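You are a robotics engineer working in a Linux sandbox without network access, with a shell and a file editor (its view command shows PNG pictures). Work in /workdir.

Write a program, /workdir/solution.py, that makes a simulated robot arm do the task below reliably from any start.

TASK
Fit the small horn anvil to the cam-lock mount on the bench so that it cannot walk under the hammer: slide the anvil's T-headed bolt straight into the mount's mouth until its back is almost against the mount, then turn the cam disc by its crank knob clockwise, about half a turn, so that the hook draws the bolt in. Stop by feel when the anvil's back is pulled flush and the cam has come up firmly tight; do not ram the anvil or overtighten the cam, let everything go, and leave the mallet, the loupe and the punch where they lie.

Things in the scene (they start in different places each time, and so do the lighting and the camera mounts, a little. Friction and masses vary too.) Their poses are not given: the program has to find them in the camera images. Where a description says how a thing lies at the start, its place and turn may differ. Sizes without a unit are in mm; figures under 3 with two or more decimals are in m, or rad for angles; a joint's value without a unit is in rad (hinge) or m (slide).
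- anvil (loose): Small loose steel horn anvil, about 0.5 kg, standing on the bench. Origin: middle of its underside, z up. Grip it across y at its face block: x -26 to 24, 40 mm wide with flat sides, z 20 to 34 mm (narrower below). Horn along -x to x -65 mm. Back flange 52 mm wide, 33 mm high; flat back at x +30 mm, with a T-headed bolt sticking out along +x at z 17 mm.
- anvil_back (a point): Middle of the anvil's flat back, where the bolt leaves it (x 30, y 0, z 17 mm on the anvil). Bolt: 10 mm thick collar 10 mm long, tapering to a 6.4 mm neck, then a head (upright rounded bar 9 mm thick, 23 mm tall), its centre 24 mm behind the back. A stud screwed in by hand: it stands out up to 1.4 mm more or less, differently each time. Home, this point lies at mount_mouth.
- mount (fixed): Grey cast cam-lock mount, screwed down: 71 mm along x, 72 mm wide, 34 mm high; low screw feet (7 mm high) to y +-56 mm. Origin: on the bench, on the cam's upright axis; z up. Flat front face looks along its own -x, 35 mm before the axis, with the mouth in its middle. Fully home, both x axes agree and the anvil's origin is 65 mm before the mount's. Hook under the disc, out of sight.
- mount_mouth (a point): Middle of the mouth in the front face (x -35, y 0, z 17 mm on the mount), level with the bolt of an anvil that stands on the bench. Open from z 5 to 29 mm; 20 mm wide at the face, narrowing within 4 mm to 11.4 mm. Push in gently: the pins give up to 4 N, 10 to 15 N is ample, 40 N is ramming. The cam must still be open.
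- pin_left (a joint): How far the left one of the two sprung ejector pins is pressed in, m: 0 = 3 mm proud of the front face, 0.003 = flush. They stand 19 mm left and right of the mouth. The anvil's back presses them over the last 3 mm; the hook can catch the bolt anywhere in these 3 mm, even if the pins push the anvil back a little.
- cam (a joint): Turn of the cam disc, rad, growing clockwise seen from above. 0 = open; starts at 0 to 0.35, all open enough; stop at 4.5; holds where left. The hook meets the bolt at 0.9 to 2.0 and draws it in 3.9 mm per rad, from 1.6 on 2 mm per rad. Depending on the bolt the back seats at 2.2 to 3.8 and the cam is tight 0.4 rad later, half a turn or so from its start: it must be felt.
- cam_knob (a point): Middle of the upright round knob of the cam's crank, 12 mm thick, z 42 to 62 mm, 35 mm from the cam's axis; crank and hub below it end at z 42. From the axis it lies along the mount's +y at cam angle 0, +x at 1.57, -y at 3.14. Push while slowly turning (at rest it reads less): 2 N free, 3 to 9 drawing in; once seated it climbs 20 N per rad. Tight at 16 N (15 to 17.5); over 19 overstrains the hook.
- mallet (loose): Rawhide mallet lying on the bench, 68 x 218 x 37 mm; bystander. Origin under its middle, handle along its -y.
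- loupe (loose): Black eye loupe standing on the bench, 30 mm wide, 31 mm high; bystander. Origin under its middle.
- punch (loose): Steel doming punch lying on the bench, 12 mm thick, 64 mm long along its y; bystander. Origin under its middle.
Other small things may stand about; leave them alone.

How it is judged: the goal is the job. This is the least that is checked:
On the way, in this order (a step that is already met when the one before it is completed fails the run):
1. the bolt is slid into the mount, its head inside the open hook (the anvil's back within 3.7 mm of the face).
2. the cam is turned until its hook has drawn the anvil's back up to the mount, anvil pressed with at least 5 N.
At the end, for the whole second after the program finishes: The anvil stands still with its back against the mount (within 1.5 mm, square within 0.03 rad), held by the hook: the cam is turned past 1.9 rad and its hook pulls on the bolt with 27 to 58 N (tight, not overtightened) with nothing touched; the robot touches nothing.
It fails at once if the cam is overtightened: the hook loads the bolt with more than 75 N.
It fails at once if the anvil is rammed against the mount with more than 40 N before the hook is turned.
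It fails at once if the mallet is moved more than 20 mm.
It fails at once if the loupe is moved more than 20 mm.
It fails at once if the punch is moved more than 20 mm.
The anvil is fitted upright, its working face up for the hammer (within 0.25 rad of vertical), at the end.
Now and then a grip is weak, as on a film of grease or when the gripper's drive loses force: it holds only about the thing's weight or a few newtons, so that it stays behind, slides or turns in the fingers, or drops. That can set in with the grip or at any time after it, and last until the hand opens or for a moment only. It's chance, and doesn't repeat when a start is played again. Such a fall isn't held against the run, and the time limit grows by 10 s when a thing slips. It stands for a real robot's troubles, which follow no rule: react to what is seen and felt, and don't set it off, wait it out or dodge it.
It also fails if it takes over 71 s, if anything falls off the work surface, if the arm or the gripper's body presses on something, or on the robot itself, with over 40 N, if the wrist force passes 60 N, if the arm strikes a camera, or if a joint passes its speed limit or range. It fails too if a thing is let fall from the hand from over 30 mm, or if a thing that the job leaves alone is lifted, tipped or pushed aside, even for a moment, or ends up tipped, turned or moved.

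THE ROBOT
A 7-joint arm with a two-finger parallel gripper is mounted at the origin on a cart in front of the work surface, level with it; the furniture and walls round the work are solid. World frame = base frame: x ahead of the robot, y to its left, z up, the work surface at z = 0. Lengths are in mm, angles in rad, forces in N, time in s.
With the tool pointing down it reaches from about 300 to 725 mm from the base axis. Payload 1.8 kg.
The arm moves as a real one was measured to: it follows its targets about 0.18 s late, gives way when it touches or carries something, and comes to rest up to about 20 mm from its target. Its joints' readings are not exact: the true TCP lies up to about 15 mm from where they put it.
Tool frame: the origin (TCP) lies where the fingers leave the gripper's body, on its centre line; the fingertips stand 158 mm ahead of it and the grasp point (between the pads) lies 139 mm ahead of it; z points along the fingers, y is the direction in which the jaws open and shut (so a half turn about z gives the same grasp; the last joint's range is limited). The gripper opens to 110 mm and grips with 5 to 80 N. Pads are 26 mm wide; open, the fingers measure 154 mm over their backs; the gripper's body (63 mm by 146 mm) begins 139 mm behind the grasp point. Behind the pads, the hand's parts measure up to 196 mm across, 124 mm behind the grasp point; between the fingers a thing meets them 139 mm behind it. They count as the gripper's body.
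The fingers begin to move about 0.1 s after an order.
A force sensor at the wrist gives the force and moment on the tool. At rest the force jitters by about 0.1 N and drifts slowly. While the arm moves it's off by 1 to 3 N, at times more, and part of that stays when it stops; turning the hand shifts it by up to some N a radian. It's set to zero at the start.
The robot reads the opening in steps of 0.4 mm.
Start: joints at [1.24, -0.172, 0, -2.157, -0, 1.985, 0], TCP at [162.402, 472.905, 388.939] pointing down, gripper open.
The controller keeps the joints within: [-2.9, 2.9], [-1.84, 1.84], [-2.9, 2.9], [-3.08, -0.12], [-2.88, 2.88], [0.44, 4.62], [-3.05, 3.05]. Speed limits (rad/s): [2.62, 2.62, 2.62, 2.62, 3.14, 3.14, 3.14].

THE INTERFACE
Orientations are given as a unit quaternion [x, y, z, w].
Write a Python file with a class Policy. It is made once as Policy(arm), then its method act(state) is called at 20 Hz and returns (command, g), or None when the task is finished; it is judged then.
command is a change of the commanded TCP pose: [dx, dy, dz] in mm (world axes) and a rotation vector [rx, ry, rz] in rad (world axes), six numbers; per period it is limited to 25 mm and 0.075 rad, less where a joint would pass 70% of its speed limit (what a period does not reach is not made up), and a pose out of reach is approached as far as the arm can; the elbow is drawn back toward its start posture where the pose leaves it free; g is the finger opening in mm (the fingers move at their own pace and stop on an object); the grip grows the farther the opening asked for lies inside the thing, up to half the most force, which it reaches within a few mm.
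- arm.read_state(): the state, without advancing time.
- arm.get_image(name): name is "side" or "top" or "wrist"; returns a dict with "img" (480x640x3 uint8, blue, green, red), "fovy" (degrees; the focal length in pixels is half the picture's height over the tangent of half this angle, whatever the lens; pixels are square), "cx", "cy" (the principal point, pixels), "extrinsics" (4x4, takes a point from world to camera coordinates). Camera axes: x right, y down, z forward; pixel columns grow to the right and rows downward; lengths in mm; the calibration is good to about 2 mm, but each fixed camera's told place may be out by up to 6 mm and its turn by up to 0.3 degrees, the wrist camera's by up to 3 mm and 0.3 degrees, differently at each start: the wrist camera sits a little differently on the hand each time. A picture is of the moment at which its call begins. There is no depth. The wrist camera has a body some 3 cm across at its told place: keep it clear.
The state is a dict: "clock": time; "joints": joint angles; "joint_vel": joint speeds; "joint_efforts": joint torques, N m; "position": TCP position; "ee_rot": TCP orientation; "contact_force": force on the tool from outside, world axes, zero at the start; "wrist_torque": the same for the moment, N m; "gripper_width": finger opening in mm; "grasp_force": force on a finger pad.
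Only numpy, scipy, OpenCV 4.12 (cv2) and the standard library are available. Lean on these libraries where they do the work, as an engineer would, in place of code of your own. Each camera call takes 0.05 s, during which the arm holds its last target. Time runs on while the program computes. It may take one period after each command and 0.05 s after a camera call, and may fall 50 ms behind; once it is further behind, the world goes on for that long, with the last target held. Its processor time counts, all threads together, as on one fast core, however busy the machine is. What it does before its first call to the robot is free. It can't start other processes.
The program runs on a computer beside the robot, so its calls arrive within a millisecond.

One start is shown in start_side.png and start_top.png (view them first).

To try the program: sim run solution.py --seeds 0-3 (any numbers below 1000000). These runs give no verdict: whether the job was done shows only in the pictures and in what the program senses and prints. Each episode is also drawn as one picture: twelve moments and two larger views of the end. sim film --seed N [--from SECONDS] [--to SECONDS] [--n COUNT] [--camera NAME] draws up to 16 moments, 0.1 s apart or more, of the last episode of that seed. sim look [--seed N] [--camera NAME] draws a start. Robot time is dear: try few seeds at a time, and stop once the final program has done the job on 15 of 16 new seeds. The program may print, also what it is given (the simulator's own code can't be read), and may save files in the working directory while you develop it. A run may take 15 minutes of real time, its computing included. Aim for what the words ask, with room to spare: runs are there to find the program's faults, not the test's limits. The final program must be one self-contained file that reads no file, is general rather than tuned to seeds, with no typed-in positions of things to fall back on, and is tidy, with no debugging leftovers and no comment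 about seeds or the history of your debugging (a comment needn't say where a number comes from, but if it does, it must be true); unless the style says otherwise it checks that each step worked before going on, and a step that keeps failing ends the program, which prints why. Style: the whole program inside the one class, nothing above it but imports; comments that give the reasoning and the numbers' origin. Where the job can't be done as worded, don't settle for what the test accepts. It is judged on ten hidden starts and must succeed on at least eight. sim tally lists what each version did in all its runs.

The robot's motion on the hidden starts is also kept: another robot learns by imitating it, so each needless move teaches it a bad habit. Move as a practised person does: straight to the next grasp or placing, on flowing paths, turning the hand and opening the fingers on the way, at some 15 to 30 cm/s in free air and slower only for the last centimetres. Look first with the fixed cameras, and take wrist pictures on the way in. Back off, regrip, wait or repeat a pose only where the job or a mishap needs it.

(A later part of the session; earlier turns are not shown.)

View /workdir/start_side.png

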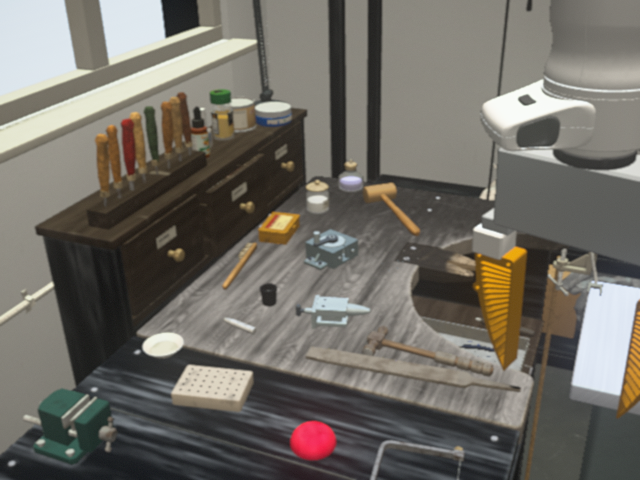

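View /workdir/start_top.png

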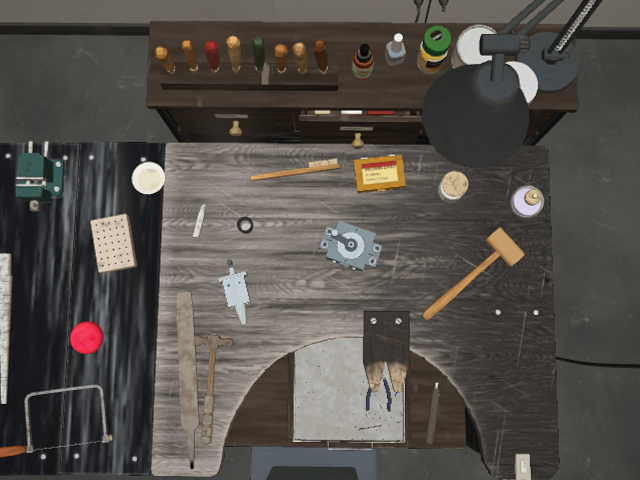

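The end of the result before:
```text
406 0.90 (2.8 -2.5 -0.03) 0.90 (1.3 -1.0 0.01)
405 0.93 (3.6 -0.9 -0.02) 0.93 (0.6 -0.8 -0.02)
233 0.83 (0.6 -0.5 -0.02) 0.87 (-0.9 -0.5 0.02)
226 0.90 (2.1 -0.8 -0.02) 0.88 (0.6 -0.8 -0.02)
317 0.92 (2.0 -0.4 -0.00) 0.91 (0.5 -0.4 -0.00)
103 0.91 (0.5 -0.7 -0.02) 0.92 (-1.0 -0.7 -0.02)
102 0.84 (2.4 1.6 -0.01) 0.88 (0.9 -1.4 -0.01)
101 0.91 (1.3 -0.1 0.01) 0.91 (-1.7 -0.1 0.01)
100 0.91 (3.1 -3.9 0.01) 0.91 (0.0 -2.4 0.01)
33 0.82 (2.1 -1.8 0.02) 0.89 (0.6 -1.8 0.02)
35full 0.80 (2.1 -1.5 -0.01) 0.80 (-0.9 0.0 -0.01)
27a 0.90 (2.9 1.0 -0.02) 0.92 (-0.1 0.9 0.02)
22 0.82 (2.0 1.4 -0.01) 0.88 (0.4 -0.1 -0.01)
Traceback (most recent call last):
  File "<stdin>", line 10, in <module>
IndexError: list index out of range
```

```bash
cd /workdir && cp solution.py dev/solution_v30.py && cat -n solution.py | sed -n 1,520p
```

```bash
cd /workdir && cat -n solution.py | sed -n 520,1000p
```

```text
     1	import cv2
     2	import numpy as np
     3	from scipy.ndimage import uniform_filter1d
     4	from scipy.optimize import least_squares
     5	from scipy.spatial.transform import Rotation
     6	
     7	
     8	class Policy:
     9	    """Slides the anvil's bolt into the cam-lock mount and turns the cam tight by feel.
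    10	
    11	    A pose is [x, y, z, yaw]: of a thing's origin, or of the point between the fingertips with
    12	    the tool pointing down. The top camera gives first guesses. The wrist camera corrects them
    13	    on the way in; it shares the error of the joint readings, so that error drops out.
    14	    Each step of the job is a generator that yields once per control period.
    15	    """
    16	
    17	    class Failed(Exception):
    18	        """A step keeps failing, or cannot be repeated safely."""
    19	
    20	    # From the task's description (mm, N, rad, s).
    21	    PERIOD = 0.05
    22	    FINGER = 158.0          # TCP to fingertips
    23	    TOP = 34.0              # height of the anvil and of the mount
    24	    HOME = 65.0             # the anvil's origin before the mount's, when flush
    25	    HEAD = 54.0             # the anvil's origin to the middle of the bolt's head
    26	    BOLT = 30.0             # back to tip of the longest bolt: 24 + 4.5 + 1.4
    27	    CRANK = 35.0
    28	    STROKE = ([0, 1.6, 4.5], [0, 6.24, 12.04])      # cam angle against the hook's travel
    29	
    30	    # Chosen from those sizes.
    31	    GRIP_Z = 11.0           # the pads' middle, 19 behind the tips, then lies on the face block
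    32	    GRIPPED = 33.0          # jaws asked for 30 stop wider on the 40 block, though the fingers bend
    33	    KNOB_Z = 47.0           # fingertips 5 above the crank, 15 down the knob
    34	    CARRY_Z = 45.0          # the anvil's underside clears the tallest bystander (37)
    35	    STANDOFF = BOLT + 7.0   # back to face where the anvil is set down
    36	    INSIDE = 18.0           # back to face when all of the shortest bolt's head is in the mouth
    37	
    38	    NOT_HOME = "the anvil has not stayed at the mount"
    39	
    40	    # The arm as a spring with dry friction, fitted to logged motion and joint torques.
    41	    LINKS = ((0, 333, 0), (0, 0, -1), (0, 316, 1), (82.5, 0, 1),
    42	             (-82.5, 384, -1), (0, 0, 1), (88, 0, 1))    # a, d, twist in quarter turns
    43	    FLANGE = 83.5                                        # flange to TCP
    44	    JOINT_SPRING = np.diag([40.0, 30, 50, 25, 35, 25, 10])
    45	    FLANGE_SPRING = np.diag([400.0, 400, 400, 15, 15, 15])
    46	    JOINT_DAMPER = np.diag([4.0, 6, 5, 5, 3, 2, 1])
    47	    FLANGE_DAMPER = np.diag([37.0, 37, 37, 2, 2, 2])
    48	    FRICTION = np.array([0.74, 1.05, 0.62, 0.95, 0.6, 0.72, 0.43])
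    49	    SAG = (2.6, 7.3)        # N that the arm does not carry by itself, at flange and elbow
    50	    MASS = (3.5, 12.0)      # kg that move with flange and elbow
    51	    LAG = 0.2               # s by which the hand follows its goal
    52	
    53	    def __init__(self, arm):
    54	        self.arm = arm
    55	        self.shapes = {"anvil": self.anvil_shape(-24), "held": self.anvil_shape(18),
    56	                       "mount": self.mount_shape(), "mallet": self.mallet_shape()}
    57	        self.job = None
    58	        self.anvil = self.mount = None  # poses as last seen
    59	        self.cam = None                 # the cam's angle
    60	        self.camera_shift = 0.0         # sideways error in the wrist camera's told place
    61	        self.weight = 5.0               # of the anvil, until it is weighed
    62	        self.slant = 0.0                # turn of the anvil about the bolt's head when set down
    63	        self.first_grip = None          # the hand's pose when it first took the anvil
    64	        self.holding = False
    65	        self.held = None                # the anvil's pose relative to the hand
    66	        self.on_bench = True            # whether the bench is under the held anvil
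    67	        self.misses = 0                 # times the bolt was blocked short of the mouth
    68	        self.gap = None                 # from the anvil's back to the mount's face, as last seen
    69	        self.bite = 0.0                 # cam angle at which the hook was felt to meet the bolt
    70	        self.bitten = False
    71	
    72	    def act(self, state):
    73	        self.sense(state)
    74	        if self.job is None:
    75	            self.start_servo()
    76	            self.job = self.fit_anvil()
    77	        try:
    78	            next(self.job)
    79	        except StopIteration:
    80	            return None
    81	        except self.Failed as why:
    82	            print("Stopped:", why)
    83	            return None
    84	        return self.servo(), self.opening
    85	
    86	    # ------------------------------------------------------------------ the job
    87	
    88	    def fit_anvil(self):
    89	        self.survey()
    90	        yield
    91	        for _ in range(5):
    92	            trouble = yield from self.pick()
    93	            if not trouble and not self.lined_up():
    94	                trouble = yield from self.carry()
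    95	            trouble = trouble or (yield from self.slide_in())
    96	            if not trouble:
    97	                trouble = yield from self.go_to_knob(check_anvil=True)
    98	                if trouble != self.NOT_HOME:
    99	                    break
   100	            print("Taking a new grip:", trouble)
   101	            yield from self.put_down()
   102	            yield from self.let_go_and_look()
   103	        else:
   104	            raise self.Failed("the bolt could not be put into the mount: " + trouble)
   105	
   106	        for _ in range(3):
   107	            trouble = trouble or (yield from self.turn_cam())
   108	            view = yield from self.leave_knob()
   109	            if not trouble:
   110	                return self.confirm(view)
   111	            print("Going back to the knob:", trouble)
   112	            trouble = yield from self.go_to_knob()
   113	        raise self.Failed("the cam could not be turned tight")
   114	
   115	    def survey(self):
   116	        """Find the parts anywhere on the bench within the arm's reach, turned any way."""
   117	        view, ahead = self.look("top"), np.array([450.0, 0, 0, 0])
   118	        self.anvil, self.mount, mallet = (self.find(name, view, ahead, 400, np.pi)
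   119	                                          for name in ("anvil", "mount", "mallet"))
   120	        if self.anvil is None or self.mount is None:
   121	            raise self.Failed("the top camera does not show both the anvil and the mount")
   122	        self.cam = self.cam_angle(view)
   123	        if mallet is not None:
   124	            self.slant = self.slant_past(mallet)
   125	
   126	    def pick(self):
   127	        """Come down on the face block, the wrist camera on the bolt's side, and grip it."""
   128	        seen = False
   129	
   130	        def grip_pose():
   131	            return self.anvil + [0, 0, self.GRIP_Z, 0]
   132	
   133	        def look():
   134	            nonlocal seen
   135	            pose = self.find("anvil", self.look(), self.anvil, 30, 0.1)
   136	            if pose is None:
   137	                return
   138	            if self.first_grip is None:
   139	                # Most of what the top camera was out by holds for the mount as well.
   140	                self.mount[:3] += pose[:3] - self.anvil[:3]
   141	            self.anvil, seen = pose, True
   142	
   143	        def trouble():
   144	            if not seen and self.goal[2] < self.anvil[2] + 50:
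   145	                return "the wrist camera does not show the anvil"
   146	            if self.force[2] > 8:
   147	                return "the fingers met something on the way down"
   148	
   149	        # 12 mm of room on either side; wider would only come nearer to the bystanders.
   150	        self.opening = 64
   151	        above = np.r_[self.anvil[:2], np.clip(self.goal[2], self.anvil[2] + 60, self.anvil[2] + 90)]
   152	        stop = yield from self.travel([above], grip_pose, rounding=70, trouble=trouble,
   153	                                      looks={130: look, 60: look})
   154	        if stop:
   155	            return stop
   156	        yield from self.settle(2.5)
   157	        self.free = False
   158	        self.opening = 30
   159	        yield from self.wait(0.5, lambda: self.state["grasp_force"] > 25)
   160	        if not self.GRIPPED < self.state["gripper_width"] < 44:
   161	            return "the fingers did not close on the face block"
   162	        self.held = self.relative(self.tip, self.anvil) * [1, 0, 1, 0]
   163	        if not self.see_held(self.look()):
   164	            return "the anvil is not in the hand"
   165	        # The gripped anvil lies midway between the jaws, so any offset seen is the camera's own.
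   166	        self.camera_shift += self.held[1]
   167	        self.held[1] = 0
   168	        self.holding = self.on_bench = True
   169	        if self.first_grip is None:
   170	            self.first_grip = self.tip.copy()
   171	
   172	    def carry(self):
   173	        """Take the anvil round the mount and set it down in line with the mouth."""
   174	        sightings, unseen = [], "the wrist camera does not show the mount"
   175	
   176	        def landing():
   177	            return self.hand_for_gap(self.STANDOFF) + [0, 0, 2.5, 0]
   178	
   179	        def look():
   180	            view = self.look()
   181	            self.see_held(view)
   182	            sightings.append(self.see_mount(view))
   183	
   184	        stop = yield from self.haul(landing, {100: look, 45: look},
   185	                                    halt=lambda: sightings == [False, False] and unseen)
   186	        if stop == unseen:
   187	            # Still above the mount's top: look once more, standing still, before coming down.
   188	            yield from self.wait(0.5)
   189	            look()
   190	            if sightings[-1]:
   191	                above = np.r_[landing()[:2], self.goal[2]]
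   192	                stop = yield from self.travel([above], landing, rounding=10, speed=120)
   193	        if stop:
   194	            return stop
   195	        # The camera gives the bench's height within 2 mm. If nothing is felt 3.5 below that, the
   196	        # anvil hangs over the cut-out in the bench; at 5.5 the bolt's head would touch.
   197	        self.on_bench = yield from self.set_down(landing()[2] - 6)
   198	
   199	    def haul(self, target, looks=None, halt=None):
   200	        """Lift the anvil over to `target()`, weighing it on the way to know that it is there."""
   201	        floor, weights = self.tip[2], []
   202	
   203	        def trouble():
   204	            if self.tip[2] > floor + 8 and self.tip[2] > target()[2] + 3:
   205	                weights.append(-self.force[2])
   206	                self.load[2] = self.weight = np.clip(np.mean([5.0] * 4 + weights), 4, 8)
   207	            light = len(weights) >= 4 and np.mean(weights[-4:]) < 1.5
   208	            if light or self.state["gripper_width"] < self.GRIPPED:
   209	                self.holding = False
   210	                return "the anvil has left the hand"
   211	            if np.linalg.norm(self.force) > 18:
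   212	                return "the anvil met something on the way"
   213	            return halt and halt()
   214	
   215	        self.load[:] = 0, 0, self.weight
   216	        self.yielding = np.zeros((0, 3))
   217	        return (yield from self.travel(self.way_round_mount(self.goal, target()), target,
   218	                                       rounding=50, speed=220, trouble=trouble, looks=looks))
   219	
   220	    def set_down(self, lowest):
   221	        """Lower the hand until the bench takes half the anvil's weight; False if it does not."""
   222	        while self.force[2] < -self.weight / 2 and min(self.tip[2], self.goal[2] + 10) > lowest:
   223	            self.goal[2] -= 14 * self.dt
   224	            yield
   225	        self.stay([2])
   226	        return self.force[2] >= -self.weight / 2
   227	
   228	    def slide_in(self):
   229	        """Put the bolt into the mouth until the back is on the pins, then let go."""
   230	        view = self.look()
   231	        self.see_mount(view)
   232	        if not self.see_held(view):
   233	            return "the anvil has shifted in the hand"
   234	        for _ in range(3):
   235	            blocked = yield from self.push_in()
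   236	            view = self.look()
   237	            if not (self.see_mount(view) and self.see_held(view)):
   238	                return "the wrist camera does not show the anvil at the mount"
   239	            self.gap = self.gap_seen(view, self.compose(view["hand"], self.held))
   240	            if self.gap < 3.0:
   241	                yield from self.open_hand(54)
   242	                return None
   243	            # If it is short of the pins but was not blocked, it has only slid back in the fingers.
   244	            if blocked and self.gap_by_hand(self.tip) < self.INSIDE:
   245	                return "the bolt is stuck in the mouth"
   246	            if blocked:
   247	                self.misses += 1
   248	                yield from self.back_off()
   249	        return "the bolt did not go in"
   250	
   251	    def push_in(self):
   252	        """Slide along the mount's axis until the pins are felt; True if blocked with 12 N.
   253	
   254	        The bolt's head has only 0.5 mm of room above and below, so the bench sets its height: the
   255	        anvil rests on it with about 3 N, which also keeps the drag small. Over the cut-out the
   256	        camera has to do, until the head is in. Too high is then the better side to err on: the
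   257	        head's round end guides it down, whereas the flange would catch on the bench's edge.
   258	        """
   259	        axis = self.heading(self.mount[3])
   260	        if self.on_bench:
   261	            self.load[2] = self.weight - 3
   262	        elif self.gap_by_hand(self.tip) > self.BOLT:
   263	            level = self.hand_for_gap(self.gap_by_hand(self.goal))
   264	            level[2] += (2, 4, -1)[self.misses % 3]     # the joints stick 1 to 2 mm short of it
   265	            self.load[2] = self.weight
   266	            yield from self.travel([], lambda: level, speed=60)
   267	            yield from self.wait(0.4, lambda: abs(level[2] - self.tip[2]) < 2)
   268	        aim, rate, push, drag = self.gap_by_hand(self.goal), 0.0, 0.0, 2.0
   269	        while push < 12 and aim > -20:
   270	            # The pins add some 2 N to the drag. The camera's gap can be out by 1.5 mm.
   271	            gap = self.gap_by_hand(self.tip)
   272	            if gap < (2.0 if push > drag + 1.2 else 0.3):
   273	                break
   274	            if gap > 4.5:
   275	                drag += 0.2 * (push - drag)
   276	            rate = min(rate + 200 * self.dt, np.clip(2.5 * aim, 14, 45 - 50 * abs(self.slant)))
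   277	            aim -= rate * self.dt
   278	            line = self.hand_for_gap(aim)
   279	            self.goal[[0, 1, 3]] += 0.5 * (line - self.goal)[[0, 1, 3]]
   280	            push += 0.5 * (-self.force @ axis - push)
   281	            self.load[:2] += 0.3 * (0.7 * max(push, 0) * axis[:2] - self.load[:2])
   282	            self.yielding = np.array([axis])
   283	            if self.on_bench or gap < self.INSIDE + 4:
   284	                self.yielding = np.array([axis, [0, 0, 1]])
   285	                self.load[2] += 0.12 * np.clip(self.force[2] + self.weight - 3, -3, 3)
   286	                self.load[2] = min(self.load[2], self.weight - 1)   # or a weak grip would creep up
   287	            yield
   288	        # Take the push off before letting go, so that the pins cannot fling the anvil.
   289	        self.stay([0, 1])
   290	        self.load[:2] = 0
   291	        yield
   292	        return push >= 12
   293	
   294	    def back_off(self):
   295	        back = self.hand_for_gap(self.STANDOFF)
   296	        back[2] = self.goal[2]
   297	        self.yielding = np.array([[0.0, 0, 1]] if self.on_bench else np.zeros((0, 3)))
   298	        yield from self.travel([], lambda: back, speed=60)
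   299	        yield from self.settle(3.0, 0.4)
   300	
   301	    def put_down(self):
   302	        """After a mishap, leave the anvil where it can stand by itself.
   303	
   304	        With the head in the mouth it cannot tip. Further out it may be over the cut-out, so it goes
   305	        back to where it first stood, coming in high because it may hang low in the fingers.
   306	        """
   307	        if np.linalg.norm(self.force) > 8:
   308	            self.stay([0, 1, 2, 3])
   309	        if self.holding and self.state["gripper_width"] > self.GRIPPED:
   310	            if self.lined_up() and self.gap_by_hand(self.tip) < self.INSIDE:
   311	                return
   312	            if self.lined_up():
   313	                yield from self.back_off()
   314	            if not (yield from self.haul(lambda: self.first_grip + [0, 0, 12, 0])):
   315	                yield from self.set_down(self.first_grip[2] - 8)
   316	
   317	    def let_go_and_look(self):
   318	        """Open the hand, lift clear and find the anvil again, if need be from higher up."""
   319	        guess = self.anvil if self.free else np.r_[self.tip[:2], self.anvil[2], self.tip[3]]
   320	        self.load[:] = 0
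   321	        yield from self.open_hand(64)
   322	        for height, opening in ((80, 64), (150, 110)):
   323	            self.opening = opening
   324	            up = np.r_[guess[:2], max(self.goal[2], guess[2] + height), self.goal[3]]
   325	            yield from self.travel([], lambda: up)
   326	            yield from self.wait(0.15)
   327	            view = self.look()
   328	            self.see_mount(view)
   329	            pose = self.find("anvil", view, guess, 30, 0.1)
   330	            if pose is None:
   331	                pose = self.find("anvil", view, guess, 1.2 * height, np.pi)
   332	            if pose is not None:
   333	                self.anvil = pose
   334	                yield
   335	                return
   336	        raise self.Failed("the anvil is not to be seen standing upright on the bench")
   337	
   338	    def go_to_knob(self, check_anvil=False):
   339	        """Rise, turn the jaws across the crank and come down around the knob."""
   340	
   341	        def look():
   342	            view = self.look()
   343	            if self.see_mount(view):
   344	                self.cam = self.cam_angle(view)
   345	            if check_anvil:
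   346	                self.see_anvil_at_mount(view)
   347	
   348	        def narrow():
   349	            self.opening = 34
   350	
   351	        def trouble():
   352	            if self.gap > 3.7:
   353	                return self.NOT_HOME
   354	            if self.force[2] > 8:
   355	                return "the fingers met something on the way to the knob"
   356	
   357	        # The fingertips cross 20 above the knob; rounding the corners takes some of that away.
   358	        knob = self.knob_pose(self.cam)
   359	        way = [np.r_[self.goal[:2], max(knob[2] + 35, self.goal[2])], knob[:3] + [0, 0, 35]]
   360	        length = np.linalg.norm(np.diff([self.goal[:3], *way, knob[:3]], axis=0), axis=1).sum()
   361	        stop = yield from self.travel(way, lambda: self.knob_pose(self.cam), rounding=44,
   362	                                      speed=200, trouble=trouble, turn=(0.15, 0.85),
   363	                                      looks={length - 40: look, 70: narrow})
   364	        if stop:
   365	            return stop
   366	        yield from self.settle(4.0, 0.3)
   367	
   368	    def turn_cam(self):
   369	        """Push the knob round until the cam is tight, the hand turning with the crank.
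   370	
   371	        The jaws close to 2 mm more than the knob, so that it finds its own place on the pad
   372	        behind it and the arm cannot bind against the cam's bearing.
   373	        """
   374	        self.opening = 14
   375	        self.free = False
   376	        yield from self.wait(0.1)
   377	        start = aim = self.cam
   378	        rate, push, strongest, trouble = 0.0, 0.0, 0.0, None
   379	        while push < self.tight_push() and not trouble:
   380	            rate = min(rate + 3 * self.dt, np.clip(0.17 * (self.tight_push() - push), 0.4, 1.2))
   381	            aim += rate * self.dt
   382	            # The hand faces the way the knob really goes; what it lags behind becomes push.
   383	            facing = min(aim, self.cam + rate * self.LAG + 0.03)
   384	            along = self.heading(self.mount[3] - facing)
   385	            self.goal = self.knob_pose(facing) + np.r_[self.CRANK * (aim - facing) * along, 0]
   386	            self.load += 0.4 * (0.9 * push * along - self.load)
   387	            yield
   388	            x, y = self.relative(self.mount, self.tip)[:2]
   389	            self.cam += self.wrap(np.arctan2(x, y) - self.cam)
   390	            push += 0.6 * (self.push_on_knob() - push)
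   391	            strongest = max(strongest, push)
   392	            # Turning freely takes under 3 N; 0.08 rad after the hook meets the bolt it takes 4.
   393	            self.bitten |= push > 5 and self.cam > 0.8
   394	            if push < 4 and not self.bitten:
   395	                self.bite = self.cam - 0.08
   396	            if self.cam > start + 0.8 and strongest < 1 or aim > 5.2:
   397	                trouble = "the knob is not felt between the fingers"
   398	            if self.cam > start + 0.5 and self.state["gripper_width"] > 18:
   399	                trouble = "the jaws have given way"
   400	        # Ease off before opening: the arm is stretched by over 20 mm and would spring forward.
   401	        self.stay([0, 1, 3])
   402	        self.trim[:2] = 0
   403	        for share in (0.5, 0.4, 0, 0, 0, 0):
   404	            self.load *= share
   405	            yield
   406	        yield from self.open_hand(34)
   407	        if trouble:
   408	            return trouble
   409	        if not 2.1 < self.cam < 4.45:
   410	            raise self.Failed(f"the cam has jammed at {self.cam:.1f} rad without drawing tight")
   411	        print(f"Turned with {push:.1f} N to {self.cam - self.closed_at():.2f} rad past closing.")
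   412	
   413	    def tight_push(self):
   414	        """The push on the knob that means tight, at the angle the cam has reached.
   415	
   416	        Pulling the fitted anvil off its seat showed that the hook gains about 50 N per rad from
   417	        the angle at which its travel has used up the gap. The middle of tight, 42 N, comes 0.8 rad
   418	        later, which is about the stated 0.4 rad after the back seats. On a loose pad the push is
   419	        then only 10 to 13 N, depending on friction; the stated 16 N would mean 50 to 75 N on the
   420	        hook. Push and angle each tell the hook's load to within some 10 N, so both have a say.
   421	        """
   422	        if self.cam < 2.0:      # too early to be tight: 16 N here is a jam
   423	            return 16.0
   424	        return np.clip(11.2 - 10 * (self.cam - self.closed_at() - 0.8), 9.8, 13.0)
   425	
   426	    def closed_at(self):
   427	        """Cam angle at which the hook has travelled the anvil's gap since it met the bolt."""
   428	        angles, travel = self.STROKE
   429	        return np.interp(np.interp(self.bite, angles, travel) + self.gap, travel, angles)
   430	
   431	    def push_on_knob(self):
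   432	        """Force along the knob's circle.
   433	
   434	        With one pad loaded, the grasp force (the mean of both) is half the push across the jaws,
   435	        free of the wrist sensor's offsets. The wrist adds the part along the pad, and stands in
   436	        if it reads over 2 N more, as when the knob is not on the pad.
   437	        """
   438	        along, pad = self.heading(self.mount[3] - self.cam), self.turned[:, 0]
   439	        by_pad = (2 * self.state["grasp_force"] * abs(self.turned[:, 1] @ along)
   440	                  - (self.force @ pad) * (pad @ along))
   441	        return max(by_pad, -self.force @ along - 2)
   442	
   443	    def leave_knob(self):
   444	        """Lift off, opening the hand so that the camera sees the work between the fingers."""
   445	        up = np.r_[self.goal[:2], self.mount[2] + 82, self.goal[3]]
   446	        self.opening = 110
   447	        yield from self.travel([], lambda: up, speed=200)
   448	        yield from self.wait(0.15)
   449	        view = self.look()
   450	        if self.see_mount(view):
   451	            self.cam = self.cam_angle(view)
   452	        return view
   453	
   454	    def confirm(self, view):
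   455	        if not self.see_anvil_at_mount(view):
   456	            print(f"The cam is tight at {self.cam:.2f} rad; the picture does not show the anvil.")
   457	        elif self.gap > 1.5:
   458	            raise self.Failed(f"the cam is tight but the anvil stands {self.gap:.1f} mm off")
   459	        else:
   460	            print(f"The cam is tight at {self.cam:.2f} rad and the gap is {self.gap:.1f} mm.")
   461	
   462	    # ------------------------------------------------------------------ geometry of the job
   463	
   464	    def anvil_for_gap(self, gap, slant):
   465	        """The anvil's pose on the way in, the bolt's head on the mount's axis.
   466	
   467	        The thin neck leaves room for 0.5 rad of slant until the gap is 14; the collar, which
   468	        reaches the narrow part of the mouth at a gap of 6, leaves none.
   469	        """
   470	        turn = slant * np.clip((gap - 6) / 16, 0, 1)
   471	        head = self.compose(self.mount, [self.HEAD - self.HOME - gap, 0, 0, turn])
   472	        return self.compose(head, [-self.HEAD, 0, 0, 0])
   473	
   474	    def hand_for_gap(self, gap):
   475	        anvil = self.anvil_for_gap(gap, self.slant)
   476	        return self.compose(anvil, self.relative(self.held, np.zeros(4)))
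   477	
   478	    def head_by_hand(self, hand):
   479	        """Pose of the held anvil's bolt head, relative to the mount."""
   480	        anvil = self.compose(hand, self.held)
   481	        return self.relative(self.mount, self.compose(anvil, [self.HEAD, 0, 0, 0]))
   482	
   483	    def gap_by_hand(self, hand):
   484	        return self.HEAD - self.HOME - self.head_by_hand(hand)[0]
   485	
   486	    def lined_up(self):
   487	        """Whether the held anvil already stands at the mouth, where it must not be lifted."""
   488	        gap, (_, side, _, yaw) = self.gap_by_hand(self.tip), self.head_by_hand(self.tip)
   489	        return (-3 < gap < self.BOLT and abs(side) < 10
   490	                or -3 < gap < self.STANDOFF + 10 and abs(side) < 5 and abs(yaw - self.slant) < 0.15)
   491	
   492	    def slant_past(self, mallet):
   493	        """The least slant that keeps anvil and fingertips clear of the mallet on the way in.
   494	
   495	        The mallet is long enough to reach in front of the mouth; mostly no slant is needed.
   496	        """
   497	        half = [(30, 26), (9, 27), (0, 27), (-9, 27), (-26, 20), (-26, 10), (-42, 6)]
   498	        outline = np.array([(x, side * y, 0, 1) for x, y in half for side in (1, -1)]).T
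   499	
   500	        def room(gap, slant):
   501	            anvil = self.relative(mallet, self.anvil_for_gap(gap, slant))
   502	            x, y = (self.matrix(anvil) @ outline)[:2]
   503	            handle = np.hypot(x - np.clip(x, -101, 72), y) - 8.5
   504	            head = np.hypot(x - np.clip(x, 72, 109), y - np.clip(y, -34, 34))
   505	            return min(handle.min(), head.min())
   506	
   507	        # 10 mm covers the top camera's error and the arm's; 4 mm of overlap is beyond doubt.
   508	        best, most = 0.0, -np.inf
   509	        for slant in sorted(np.linspace(-0.5, 0.5, 11), key=abs):
   510	            least = min(room(gap, slant) for gap in np.linspace(12, self.STANDOFF, 6))
   511	            if least > most and most < 10:
   512	                best, most = slant, least
   513	        if min(most, room(0, 0)) < -4:
   514	            raise self.Failed("the mallet lies where the anvil has to go and must not be moved")
   515	        return best
   516	
   517	    def knob_pose(self, cam):
   518	        """Hand pose at the knob, jaws across the crank as far as the last joint allows."""
   519	        pose = self.compose(self.mount, [self.CRANK * np.sin(cam), self.CRANK * np.cos(cam),
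   520	                                         self.KNOB_Z, np.pi / 2 - cam])
```

```text
   520	                                         self.KNOB_Z, np.pi / 2 - cam])
   521	        pose[3] = max(pose[3], self.tip[3] + self.state["joints"][6] - 2.95)
   522	        return pose
   523	
   524	    def way_round_mount(self, start, end):
   525	        """Waypoints of the flattest bow that keeps the anvil from passing over the mount.
   526	
   527	        Should it drop, it then lands on the bench. The anvil's middle stays 88 from the cam's
   528	        axis (the mount's corner 50, the anvil's 38), its centre line 42 from the knob.
   529	        """
   530	        u = np.linspace(0, 1, 25)[:, None]
   531	        line = start + u * (end - start)
   532	        line[:, 2] = np.minimum(line[:, 2], end[2] + 15)    # a start in mid-air adds no height
   533	        across = self.heading(np.arctan2(*(end - start)[1::-1]) + np.pi / 2)[:2]
   534	        facing = np.c_[np.cos(line[:, 3]), np.sin(line[:, 3])]
   535	        spine = np.linspace(-60, 55, 8)[:, None, None] * facing
   536	        knob = self.knob_pose(self.cam)[:2]
   537	        for bow in sorted(range(-150, 151, 10), key=abs):
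   538	            xy = line[:, :2] + 4 * u * (1 - u) * bow * across
   539	            to_axis = np.linalg.norm(xy - self.mount[:2], axis=1)
   540	            to_knob = np.linalg.norm(xy + spine - knob, axis=2).min(axis=0)
   541	            if (to_axis.min() >= min(88, to_axis[0]) and to_knob.min() >= min(42, to_knob[0])
   542	                    and np.linalg.norm(xy, axis=1).max() <= max(700, np.hypot(*start[:2]))):
   543	                return np.c_[xy, line[:, 2] + self.CARRY_Z]
   544	        return line[:, :3] + [0, 0, 75]
   545	
   546	    @staticmethod
   547	    def wrap(angle):
   548	        return (angle + np.pi) % (2 * np.pi) - np.pi
   549	
   550	    @staticmethod
   551	    def heading(yaw):
   552	        return np.array([np.cos(yaw), np.sin(yaw), 0.0])
   553	
   554	    @staticmethod
   555	    def matrix(pose):
   556	        c, s = np.cos(pose[3]), np.sin(pose[3])
   557	        return np.array([[c, -s, 0, pose[0]], [s, c, 0, pose[1]], [0, 0, 1, pose[2]], [0, 0, 0, 1]])
   558	
   559	    def compose(self, frame, pose):
   560	        return np.r_[(self.matrix(frame) @ np.r_[pose[:3], 1])[:3], frame[3] + pose[3]]
   561	
   562	    def relative(self, frame, pose):
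   563	        return np.r_[self.matrix(frame)[:3, :3].T @ (pose[:3] - frame[:3]),
   564	                     self.wrap(pose[3] - frame[3])]
   565	
   566	    # ------------------------------------------------------------------ moving
   567	
   568	    def travel(self, waypoints, target, rounding=0, speed=290, looks=None, trouble=None,
   569	               turn=(0.0, 0.8)):
   570	        """One flowing move through `waypoints` to `target()`, which may change on the way.
   571	
   572	        `looks` maps a distance still to go to a function called once there. The hand turns over
   573	        the share `turn` of the way. The move ends early with what `trouble()` reports.
   574	        """
   575	        start, end = self.goal.copy(), target()
   576	        corners = np.vstack([start[:3], *waypoints, end[:3]])
   577	        run = np.r_[0, np.cumsum(np.linalg.norm(np.diff(corners, axis=0), axis=1))]
   578	        along = np.linspace(0, run[-1], max(int(run[-1]), 4))
   579	        path = np.column_stack([np.interp(along, run, column) for column in corners.T])
   580	        half = min(rounding // 2, len(path) - 1)
   581	        if half:
   582	            padded = np.pad(path, ((half, half), (0, 0)), "reflect", reflect_type="odd")
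   583	            path = uniform_filter1d(padded, 2 * half + 1, axis=0)[half:-half]
   584	        share = np.clip((np.linspace(0, 1, len(path)) - turn[0]) / (turn[1] - turn[0]), 0, 1)
   585	        share = uniform_filter1d(share, len(path) // 5 + 1, mode="nearest")
   586	        share = (share - share[0]) / (share[-1] - share[0])
   587	        path = np.c_[path, start[3] + (end[3] - start[3]) * share]
   588	
   589	        # Speed: at most 1.3 rad/s of turning, 900 mm/s2 in bends, 700 speeding up, 400 slowing.
   590	        steps = np.diff(path, axis=0)
   591	        length = np.linalg.norm(steps[:, :3], axis=1) + 1e-6
   592	        bend = np.linalg.norm(np.gradient(steps[:, :3] / length[:, None], axis=0), axis=1) / length
   593	        limit = np.minimum.reduce([np.full(len(length), float(speed)), np.sqrt(900 / (bend + 1e-9)),
   594	                                   1.3 * length / (np.abs(steps[:, 3]) + 1e-9)]) ** 2
   595	        run = np.cumsum(length) - length / 2
   596	        left = length.sum() - run
   597	        limit = np.minimum(1400 * run + np.minimum.accumulate(np.minimum(limit - 1400 * run, 0)),
   598	                           800 * left + np.minimum.accumulate(
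   599	                               np.minimum(limit - 800 * left, 0)[::-1])[::-1])
   600	        times = np.r_[0, np.cumsum(length / np.sqrt(limit))]
   601	
   602	        looks = sorted((looks or {}).items(), key=lambda item: -item[0])
   603	        shift, now = np.zeros(4), 0.0
   604	        while True:
   605	            now += self.dt
   606	            missing = target() - end - shift
   607	            shift += missing * min(0.3, 4.0 / (np.linalg.norm(missing[:3]) + 1e-9))
   608	            self.goal = np.array([np.interp(now, times, column) for column in path.T]) + shift
   609	            yield
   610	            why = trouble and trouble()
   611	            if why:
   612	                return why
   613	            if looks and np.interp(now, times[1:], left) < looks[0][0]:
   614	                looks.pop(0)[1]()
   615	            elif now >= times[-1] and np.linalg.norm(missing[:3]) < 1:
   616	                self.goal = target()
   617	                return None
   618	
   619	    def wait(self, seconds, done=None):
   620	        end = self.clock + seconds - 0.01
   621	        while self.clock < end and not (done and done()):
   622	            yield
   623	
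   624	    def settle(self, tolerance, seconds=0.8):
   625	        yield from self.wait(seconds,
   626	                             lambda: np.linalg.norm(self.goal[:3] - self.tip[:3]) < tolerance)
   627	
   628	    def stay(self, axes):
   629	        """Make where the hand is its goal along these axes, as if it always had been."""
   630	        for goal in [self.goal] + [goal for _, goal in self.trail]:
   631	            goal[axes] = self.tip[axes]
   632	
   633	    def open_hand(self, opening):
   634	        self.opening = opening
   635	        yield from self.wait(0.6, lambda: self.state["gripper_width"] > opening - 8)
   636	        self.load[:] = 0
   637	        self.yielding = np.zeros((0, 3))
   638	        self.free, self.holding = True, False
   639	
   640	    # ------------------------------------------------------------------ sensing and servo
   641	
   642	    def sense(self, state):
   643	        first = self.job is None
   644	        self.state = state
   645	        self.dt = self.PERIOD if first else min(state["clock"] - self.trail[-1][0], 2 * self.PERIOD)
   646	        self.clock = state["clock"]
   647	        self.turned = Rotation.from_quat(state["ee_rot"]).as_matrix()
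   648	        yaw = np.arctan2(self.turned[1, 0], self.turned[0, 0])
   649	        if not first:
   650	            yaw = self.tip[3] + self.wrap(yaw - self.tip[3])
   651	        self.tip = np.r_[state["position"] + self.FINGER * self.turned[:, 2], yaw]
   652	
   653	        # The force sensor has one offset that turns with the hand and one that does not. Both
   654	        # are fitted to the readings of the empty hand, the slow ones counting most.
   655	        if first:
   656	            self.free = True
   657	            self.zero_fit = [1e-3 * np.eye(5), np.zeros(5)]
   658	        terms = np.c_[self.turned[:, :2], np.eye(3)]
   659	        reading = np.asarray(state["contact_force"], float)
   660	        normal, moment = self.zero_fit
   661	        self.force = reading - terms @ np.linalg.solve(normal, moment)
   662	        if self.free and abs(self.force[2]) < 3:
   663	            weight = 1 / (1 + (np.linalg.norm(state["joint_vel"]) / 0.15) ** 2)
   664	            normal += weight * terms.T @ terms
   665	            moment += weight * terms.T @ reading
   666	
   667	    def start_servo(self):
   668	        self.goal = self.tip.copy()
   669	        self.trail = [(self.clock - ago, self.goal.copy()) for ago in (1, self.PERIOD)]
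   670	        self.opening = self.state["gripper_width"]
   671	        self.load = np.zeros(3)             # force the fingertips are to exert
   672	        self.trim = np.zeros(6)
   673	        self.yielding = np.zeros((0, 3))    # directions in contact, where errors are not summed
   674	        # The arm starts with its target upright and, as it sags, 4.5 mm above the reading.
   675	        self.sent = (self.state["position"] + [0, 0, 4.5], self.upright(self.tip[3]))
   676	
   677	    @staticmethod
   678	    def upright(yaw):
   679	        return Rotation.from_euler("xz", [np.pi, yaw])
   680	
   681	    def jacobians(self):
   682	        """Jacobians (in m) of the elbow, the flange and the fingertips."""
   683	        frame, frames = np.eye(4), []
   684	        for (a, d, twist), q in zip(self.LINKS, self.state["joints"]):
   685	            c, s, ct = np.cos(q), np.sin(q), 1 - abs(twist)
   686	            frame = frame @ [[c, -s, 0, a], [s * ct, c * ct, -twist, -twist * d],
   687	                             [s * twist, c * twist, ct, ct * d], [0, 0, 0, 1]]
   688	            frames.append(frame)
   689	        axes, origins = np.array(frames)[:, :3, 2], np.array(frames)[:, :3, 3]
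   690	        flange = self.state["position"] - self.FLANGE * self.turned[:, 2]
   691	        elbow, flange, tips = (np.c_[np.cross(axes, point - origins) / 1000, axes].T
   692	                               for point in (origins[3], flange, self.tip[:3]))
   693	        elbow[:, 3:] = 0
   694	        return elbow, flange, tips
   695	
   696	    def servo(self):
   697	        """The command that brings the fingertips to self.goal.
   698	
   699	        The arm is soft (about 0.5 N/mm) and its joints stick, so the target is set off by the
   700	        stretch that friction, weight and load need; feedback removes what is left.
   701	        """
   702	        self.trail = self.trail[-12:] + [(self.clock, self.goal.copy())]
   703	        times, goals = (np.array(column) for column in zip(*self.trail))
   704	        # A command acts about 0.1 s late. It is worked out for the goal of 0.1 s ago, whose speed
   705	        # and acceleration are known by now, so the hand runs 0.2 s behind the goal.
   706	        ago = np.array([0, 0.05, 0.1, 0.15, 0.2, 0.25])
   707	        past = np.column_stack([np.interp(self.clock - ago, times, column) for column in goals.T])
   708	        aim, due = past[2], past[4]
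   709	        as_twist = np.array([[1e-3, 0, 0, 0], [0, 1e-3, 0, 0], [0, 0, 1e-3, 0],
   710	                             [0, 0, 0, 0], [0, 0, 0, 0], [0, 0, 0, 1]])
   711	        elbow, flange, tips = self.jacobians()
   712	        to_joints = np.linalg.pinv(tips)
   713	        pace = to_joints @ as_twist @ (past[1] - past[3]) / 0.1
   714	        surge = to_joints @ as_twist @ (past[0] - 2 * past[2] + past[4]) / 0.01
   715	
   716	        tilt = (self.upright(due[3]) * Rotation.from_matrix(self.turned.T)).as_rotvec()
   717	        error = np.r_[(due[:3] - self.tip[:3]) / 1000, tilt]
   718	        slack = as_twist @ (past[3] - past[5]) / 0.1 - tips @ self.state["joint_vel"]
   719	        summed = np.r_[error[:3] - self.yielding.T @ (self.yielding @ error[:3]), tilt]
   720	
   721	        # Friction is met in the direction each joint should move, an error counting as a wish to
   722	        # close it in 0.4 s; just under all of it, or the joints would hunt.
   723	        friction = 0.95 * self.FRICTION * np.tanh((pace + to_joints @ summed / 0.4) / 0.02)
   724	        spring = flange.T @ self.FLANGE_SPRING @ flange + self.JOINT_SPRING
   725	        damper = flange.T @ self.FLANGE_DAMPER @ flange + self.JOINT_DAMPER
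   726	        mass = self.MASS[0] * flange[:3].T @ flange[:3] + self.MASS[1] * elbow[:3].T @ elbow[:3]
   727	        torque = (friction + mass @ surge + damper @ pace + self.SAG[0] * flange[2]
   728	                  + self.SAG[1] * elbow[2] + tips[:3].T @ self.load)
   729	
   730	        # The delay allows only low gains. Errors are summed mainly while slow, and each term is
   731	        # held to 12 mm (6 N), so that a blocked hand does not press hard.
   732	        bound = np.array([0.012] * 3 + [0.04] * 3)
   733	        gain = 1.2 * self.dt / (1 + (np.linalg.norm(pace) / 0.3) ** 2)
   734	        self.trim += gain * np.clip(summed, -bound / 4, bound / 4)
   735	        self.trim = np.clip(self.trim, -bound, bound)
   736	        offset = (tips @ np.linalg.solve(spring, torque) + self.trim
   737	                  + np.clip(0.15 * error + 0.1 * slack, -bound, bound))
   738	
   739	        turned = Rotation.from_rotvec(offset[3:]) * self.upright(aim[3])
   740	        position = aim[:3] + 1000 * offset[:3] - turned.apply([0, 0, self.FINGER])
   741	        move, turn = position - self.sent[0], (turned * self.sent[1].inv()).as_rotvec()
   742	        # Stay inside the controller's limits per period, or its target would differ from ours.
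   743	        scale = 1 / max(1, np.linalg.norm(move) / 24.5, np.linalg.norm(turn) / 0.074)
   744	        self.sent = (self.sent[0] + scale * move, Rotation.from_rotvec(scale * turn) * self.sent[1])
   745	        return scale * np.r_[move, turn]
   746	
   747	    # ------------------------------------------------------------------ seeing
   748	
   749	    @staticmethod
   750	    def edge(a, b, z, bright=1):
   751	        """Points along a straight edge, the thing on its left: x, y, z, direction, polarity."""
   752	        a, b = np.array(a, float), np.array(b, float)
   753	        length = np.linalg.norm(b - a)
   754	        points = np.linspace(a, b, max(2, int(length / 1.5)))
   755	        return np.c_[points, np.tile([z, *(b - a) / length, 0, bright], (len(points), 1))]
   756	
   757	    @staticmethod
   758	    def ring(x, y, z, radius, bright):
   759	        a = np.linspace(0, 2 * np.pi, max(8, int(2 * radius)), endpoint=False)
   760	        return np.c_[x + radius * np.cos(a), y + radius * np.sin(a), 0 * a + z,
   761	                     -np.sin(a), np.cos(a), 0 * a, 0 * a + bright]
   762	
   763	    def anvil_shape(self, sides_from):
   764	        """Patches (outline, brightness) and edges as seen from above.
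   765	
   766	        Sizes not in the task's description were measured in rectified wrist pictures. The sides
   767	        count only from x = `sides_from` on, as the pads cover the rest of a held anvil's.
   768	        """
   769	        patches = [([(-26, -20), (24, -20), (24, 20), (-26, 20)], 1.0),
   770	                   ([(24, -26), (30, -26), (30, 26), (24, 26)], 1.0),
   771	                   ([(-26, 10), (-45, 8), (-63, 3), (-63, -3), (-45, -8), (-26, -10)], 0.7),
   772	                   ([(30, -5), (43, -5), (43, 5), (30, 5)], 0.6),
   773	                   ([(43, -3), (58, -5), (58, 5), (43, 3)], -0.4)]
   774	        # The edges are rounded, so they show up to 0.5 mm inside the stated sizes.
   775	        edges = [self.edge((sides_from, -19.5), (23, -19.5), 33.5),
   776	                 self.edge((23, 19.5), (sides_from, 19.5), 33.5),
   777	                 self.edge((-25.5, 18), (-25.5, 11), 33.5),
   778	                 self.edge((-25.5, -11), (-25.5, -18), 33.5),
   779	                 self.edge((29.7, -24), (29.7, -7), 33), self.edge((29.7, 7), (29.7, 24), 33),
   780	                 self.edge((24.7, -25.7), (29.3, -25.7), 33),
   781	                 self.edge((29.3, 25.7), (24.7, 25.7), 33)]
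   782	        # The face has a square hole and a round one.
   783	        holes = [self.edge((11.3, 8), (12.7, 8), 34, -1), self.edge((14, 9.3), (14, 10.7), 34, -1),
   784	                 self.edge((10, 10.7), (10, 9.3), 34, -1), self.ring(12, -10, 34, 1.6, -1),
   785	                 self.edge((12.7, 12), (11.3, 12), 34, -1)]
   786	        return {"patches": patches, "box": (-72, 66, 34), "height": self.TOP, "blue": 1,
   787	                "edges": np.vstack(edges + holes)}
   788	
   789	    def mount_shape(self):
   790	        """The same for the mount: feet, body, bright disc, dark hub and crank, screws and holes."""
   791	        def disc(x, y, radius):
   792	            return self.ring(x, y, 0, radius, 0)[:, :2]
   793	
   794	        patches = [([(-19, -55), (19, -55), (19, 55), (-19, 55)], 0.3),
   795	                   ([(-35, -36), (36, -36), (36, 36), (-35, 36)], 0.3),
   796	                   (disc(0, 0, 25), 1.0), (disc(0, 0, 12), -0.5), (disc(0, 0, 4), 0.3),
   797	                   ([(-5, 0), (5, 0), (11, 30), (0, 32)], -0.5), (disc(6, 35, 5), 0.8)]
   798	        patches += [(disc(x, y, 4), -0.5) for x in (-13, 13) for y in (-47, 47)]
   799	        edges = [self.edge((-35, 34), (-35, -34), 34, 0), self.edge((36, -34), (36, 34), 34, 0),
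   800	                 self.edge((-33, -36), (-25, -36), 34, 0), self.edge((27, -36), (34, -36), 34, 0),
   801	                 self.edge((-25, 36), (-33, 36), 34, 0), self.edge((34, 36), (27, 36), 34, 0),
   802	                 self.ring(0, 0, 34, 24.6, 1), self.ring(0, 0, 42.5, 5.2, 1),
   803	                 self.ring(30.4, 0, 34, 1.5, -1), self.ring(-30, 0, 34, 1.5, -1)]
   804	        return {"patches": patches, "box": (-44, 45, 63), "height": self.TOP, "blue": 1,
   805	                "edges": np.vstack(edges)}
   806	
   807	    @staticmethod
   808	    def mallet_shape():
   809	        """Tan head and handle, here along x. Only the top camera looks for it, so no edges."""
   810	        head = [(72, -34), (109, -34), (109, 34), (72, 34)]
   811	        handle = [(-109, -8.5), (-70, -8.5), (72, -5), (72, 5), (-70, 8.5), (-109, 8.5)]
   812	        return {"patches": [(head, 1.0), (handle, 0.8)], "box": (-120, 120, 44), "height": 12,
   813	                "blue": -1}
   814	
   815	    def look(self, camera="wrist"):
   816	        """A picture with its projection, and the hand's pose at that moment."""
   817	        state = self.arm.read_state()
   818	        shot = self.arm.get_image(camera)
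   819	        self.sense(self.arm.read_state())
   820	        focal = 240 / np.tan(np.radians(shot["fovy"]) / 2)
   821	        lens = np.array([[focal, 0, shot["cx"]], [0, focal, shot["cy"]], [0, 0, 1]])
   822	        blue, green, red = cv2.split(cv2.GaussianBlur(shot["img"].astype(np.float32), (0, 0), 0.7))
   823	        # Steel is bluer than wood under any of the lights; the fingers are a deep yellow. The side
   824	        # table is bluish too, but dark, so `tones` weighs colour and brightness together.
   825	        bright = (blue + green + red) / 3
   826	        layers = cv2.merge([bright, 100 * cv2.log((blue + 10) / (red + 10))])
   827	        tones = cv2.merge([bright, blue + 5 * (blue - red)])
   828	        fingers = (layers[..., 1] < -55) & (camera == "wrist")
   829	        hidden = cv2.dilate(fingers.astype(np.uint8), np.ones((9, 9), np.uint8))
   830	        hidden[:9] = hidden[-9:] = hidden[:, :9] = hidden[:, -9:] = 1
   831	        turned = Rotation.from_quat(state["ee_rot"]).as_matrix()
   832	        hand = np.r_[state["position"] + self.FINGER * turned[:, 2],
   833	                     np.arctan2(turned[1, 0], turned[0, 0])]
   834	        placed = np.asarray(shot["extrinsics"])[:3]
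   835	        if camera == "wrist":
   836	            sideways = self.heading(hand[3] + np.pi / 2)
   837	            placed = placed @ self.matrix(np.r_[self.camera_shift * sideways, 0])
   838	        return {"P": lens @ placed, "layers": layers, "tones": tones,
   839	                "shown": 1 - hidden, "fixed": camera != "wrist", "hand": hand}
   840	
   841	    def project(self, view, pose, points):
   842	        seen = np.c_[points, np.ones(len(points))] @ (view["P"] @ self.matrix(pose)).T
   843	        return seen[:, :2] / seen[:, 2:]
   844	
   845	    @staticmethod
   846	    def sample(image, pixels):
   847	        pixels = pixels.astype(np.float32)
   848	        return cv2.remap(image, pixels[..., 0], pixels[..., 1], cv2.INTER_LINEAR)
   849	
   850	    def find(self, name, view, guess, reach, swing):
   851	        """Pose of a part within `reach` mm and `swing` rad of `guess`, or None."""
   852	        if swing > 0.2:
   853	            turns = np.arange(-swing, swing, np.pi / 18)
   854	            guess, _ = self.match(name, view, guess, reach, turns, 3.0)
   855	            guess[3] = self.wrap(guess[3])
   856	            reach, swing = 6, 0.12
   857	        turns = np.linspace(-swing, swing, 5)
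   858	        if view["fixed"]:
   859	            pose, _ = self.match(name, view, guess, reach, turns, 1.5)
   860	            pose, score = self.match(name, view, pose, 2, turns / 4, 1.0)
   861	            return pose if score > 0.6 else None
   862	        pose, share = self.fit_edges(name, view, guess)
   863	        if share < 0.7:
   864	            matched, _ = self.match(name, view, guess, reach, turns, 1.5)
   865	            other = self.fit_edges(name, view, matched)
   866	            pose, share = max((pose, share), other, key=lambda fit: fit[1])
   867	        # The joint readings are out by up to 15 mm; a fit much higher or lower is something else.
   868	        return pose if share > 0.5 and abs(pose[2] - guess[2]) < 25 else None
   869	
   870	    def match(self, name, view, guess, reach, turns, cell):
   871	        """Best correlation of the part's top view with the picture laid flat at its height."""
   872	        shape = self.shapes[name]
   873	        back, front, side = shape["box"]
   874	        size = np.round([(front - back) / cell, 2 * side / cell]).astype(int)
   875	        bright, blue = np.zeros((2, 4 * size[1], 4 * size[0]), np.float32)
   876	        for outline, value in shape["patches"]:
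   877	            corners = np.int32(np.round((np.array(outline) - [back, -side]) * 4 / cell + 1.5))
   878	            cv2.fillPoly(bright, [corners], value)
   879	            cv2.fillPoly(blue, [corners], shape["blue"])
   880	        patterns = [cv2.resize(p, size, interpolation=cv2.INTER_AREA) for p in (bright, blue)]
   881	
   882	        shown = view["shown"].copy()
   883	        if name != "mount" and not view["fixed"]:   # the mount is steel too
   884	            top = np.array([(-35, -36, 34), (36, -36, 34), (36, 36, 34), (-35, 36, 34)])
   885	            cv2.fillPoly(shown, [self.project(view, self.mount, top).astype(np.int32)], 0)
   886	        plain = np.median(view["tones"][::8, ::8][shown[::8, ::8] > 0], axis=0)
   887	        layers = (view["tones"] - plain) * shown[..., None]
   888	        if not view["fixed"]:
   889	            layers = cv2.blur(layers, (3, 3))
   890	        margin = int(np.ceil(reach / cell))
   891	        flat = np.array([[cell, 0, back - margin * cell], [0, cell, -side - margin * cell],
   892	                         [0, 0, shape["height"]], [0, 0, 1]])
   893	        best = (guess, -1.0)
   894	        for turn in turns:
   895	            frame = guess + [0, 0, 0, turn]
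   896	            image = cv2.warpPerspective(layers, view["P"] @ self.matrix(frame) @ flat,
   897	                                        size + 2 * margin,
   898	                                        flags=cv2.INTER_LINEAR | cv2.WARP_INVERSE_MAP)
   899	            image[::2, ::2] += 2    # a grain, or blank areas would correlate with anything
   900	            scores = sum(cv2.matchTemplate(layer, pattern, cv2.TM_CCOEFF_NORMED)
   901	                         for layer, pattern in zip(cv2.split(image), patterns)) / 2
   902	            _, score, _, (x, y) = cv2.minMaxLoc(scores)
   903	            if score > best[1]:
   904	                best = self.compose(frame, [(x - margin) * cell, (y - margin) * cell, 0, 0]), score
   905	        return best
   906	
   907	    def fit_edges(self, name, view, guess):
   908	        """Pose that lays the part's edges on the picture's, and the share of them that agree.
   909	
   910	        The part's known size gives its distance, and so the height of the bench.
   911	        """
   912	        edges, pose = self.shapes[name]["edges"], np.array(guess, float)
   913	        for reach in (7, 4, 2):
   914	            pixels = self.project(view, pose, edges[:, :3])
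   915	            shown = self.sample(view["shown"], pixels[None])[0] > 0
   916	            if shown.mean() < 0.35:
   917	                return pose, 0.0
   918	            points, pixels, polarity = edges[shown, :3], pixels[shown], edges[shown, 6:]
   919	            along = self.project(view, pose, points + edges[shown, 3:6]) - pixels
   920	            inward = along[:, ::-1] * [1, -1] / np.linalg.norm(along, axis=1, keepdims=True)
   921	            offsets = np.arange(-reach - 0.75, reach + 0.76, 0.25)
   922	            across = pixels[:, None] + inward[:, None] * offsets[:, None]
   923	            profile = self.sample(view["layers"], across)
   924	            lighter, bluer = np.moveaxis(profile[:, 6:] - profile[:, :-6], 2, 0) * [[[1]], [[2]]]
   925	            strength = np.select([polarity > 0, polarity < 0],
   926	                                 [np.maximum(lighter, bluer), -lighter], np.hypot(lighter, bluer))
   927	            found = pixels + inward * offsets[3:-3][strength.argmax(axis=1), None]
   928	            clear = strength.max(axis=1) > 5
   929	
   930	            def misses(p):
   931	                return ((self.project(view, p, points) - found) * inward).sum(axis=1) * clear
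   932	
   933	            fit = least_squares(misses, pose, loss="cauchy", f_scale=reach / 4,
   934	                                x_scale=[1, 1, 5, 0.03], max_nfev=8)
   935	            pose = fit.x
   936	        # Long edges still agree when slid along themselves, so both directions must fit, and so
   937	        # must the holes, which look the same whatever lies behind the part. 1.5 pixels allow for
   938	        # the blur of a picture taken on the move.
   939	        agree, lengthwise = clear & (np.abs(fit.fun) < 1.5), np.abs(edges[shown, 3]) > 0.7
   940	        groups = (lengthwise, ~lengthwise, polarity[:, 0] < 0)
   941	        return pose, min(agree[group].sum() / max(group.sum(), 8) for group in groups)
   942	
   943	    def cam_angle(self, view):
   944	        """The crank is the dark spoke over the bright disc."""
   945	        angles, radii = np.meshgrid(np.arange(-1, 5.2, 0.02), np.arange(14, 24, 2), indexing="ij")
   946	        points = np.c_[(radii * np.sin(angles)).ravel(), (radii * np.cos(angles)).ravel(),
   947	                       np.full(angles.size, 41.0)]
   948	        pixels = self.project(view, self.mount, points).reshape(*angles.shape, 2)
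   949	        bright = self.sample(view["layers"], pixels)[..., 0]
   950	        bright[self.sample(view["shown"], pixels) == 0] = 255
   951	        return angles[uniform_filter1d(bright.mean(axis=1), 29).argmin(), 0]
   952	
   953	    def see_mount(self, view):
   954	        pose = self.find("mount", view, self.mount, 30, 0.06)
   955	        if pose is not None:
   956	            self.mount = pose
   957	        return pose is not None
   958	
   959	    def see_held(self, view):
   960	        """Measure where the anvil sits in the hand; False if it is not about there."""
   961	        pose = self.find("held", view, self.compose(view["hand"], self.held), 14, 0.06)
   962	        if pose is not None:
   963	            self.held = self.relative(view["hand"], pose)
   964	        return pose is not None
   965	
   966	    def see_anvil_at_mount(self, view):
   967	        """Measure the gap the anvil has been left with; False if the picture does not show it."""
   968	        home = self.compose(self.mount, [-self.HOME - 1, 0, 0, 0])
   969	        pose = self.find("anvil", view, home, 14, 0.06)
   970	        if pose is not None:
   971	            self.anvil, self.gap = pose, self.gap_seen(view, pose)
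   972	        return pose is not None
   973	
   974	    def gap_seen(self, view, anvil):
   975	        """Gap from the top of the anvil's back to the mount's face, both taken at one distance."""
   976	        pixel = self.project(view, anvil, np.array([[30.0, 0, 33]]))[0]
   977	        plane = view["P"] @ self.matrix(self.mount) @ [[1, 0, 0], [0, 1, 0], [0, 0, 33], [0, 0, 1]]
   978	        x, _, w = np.linalg.solve(plane, np.r_[pixel, 1])
   979	        return -35 - x / w
```

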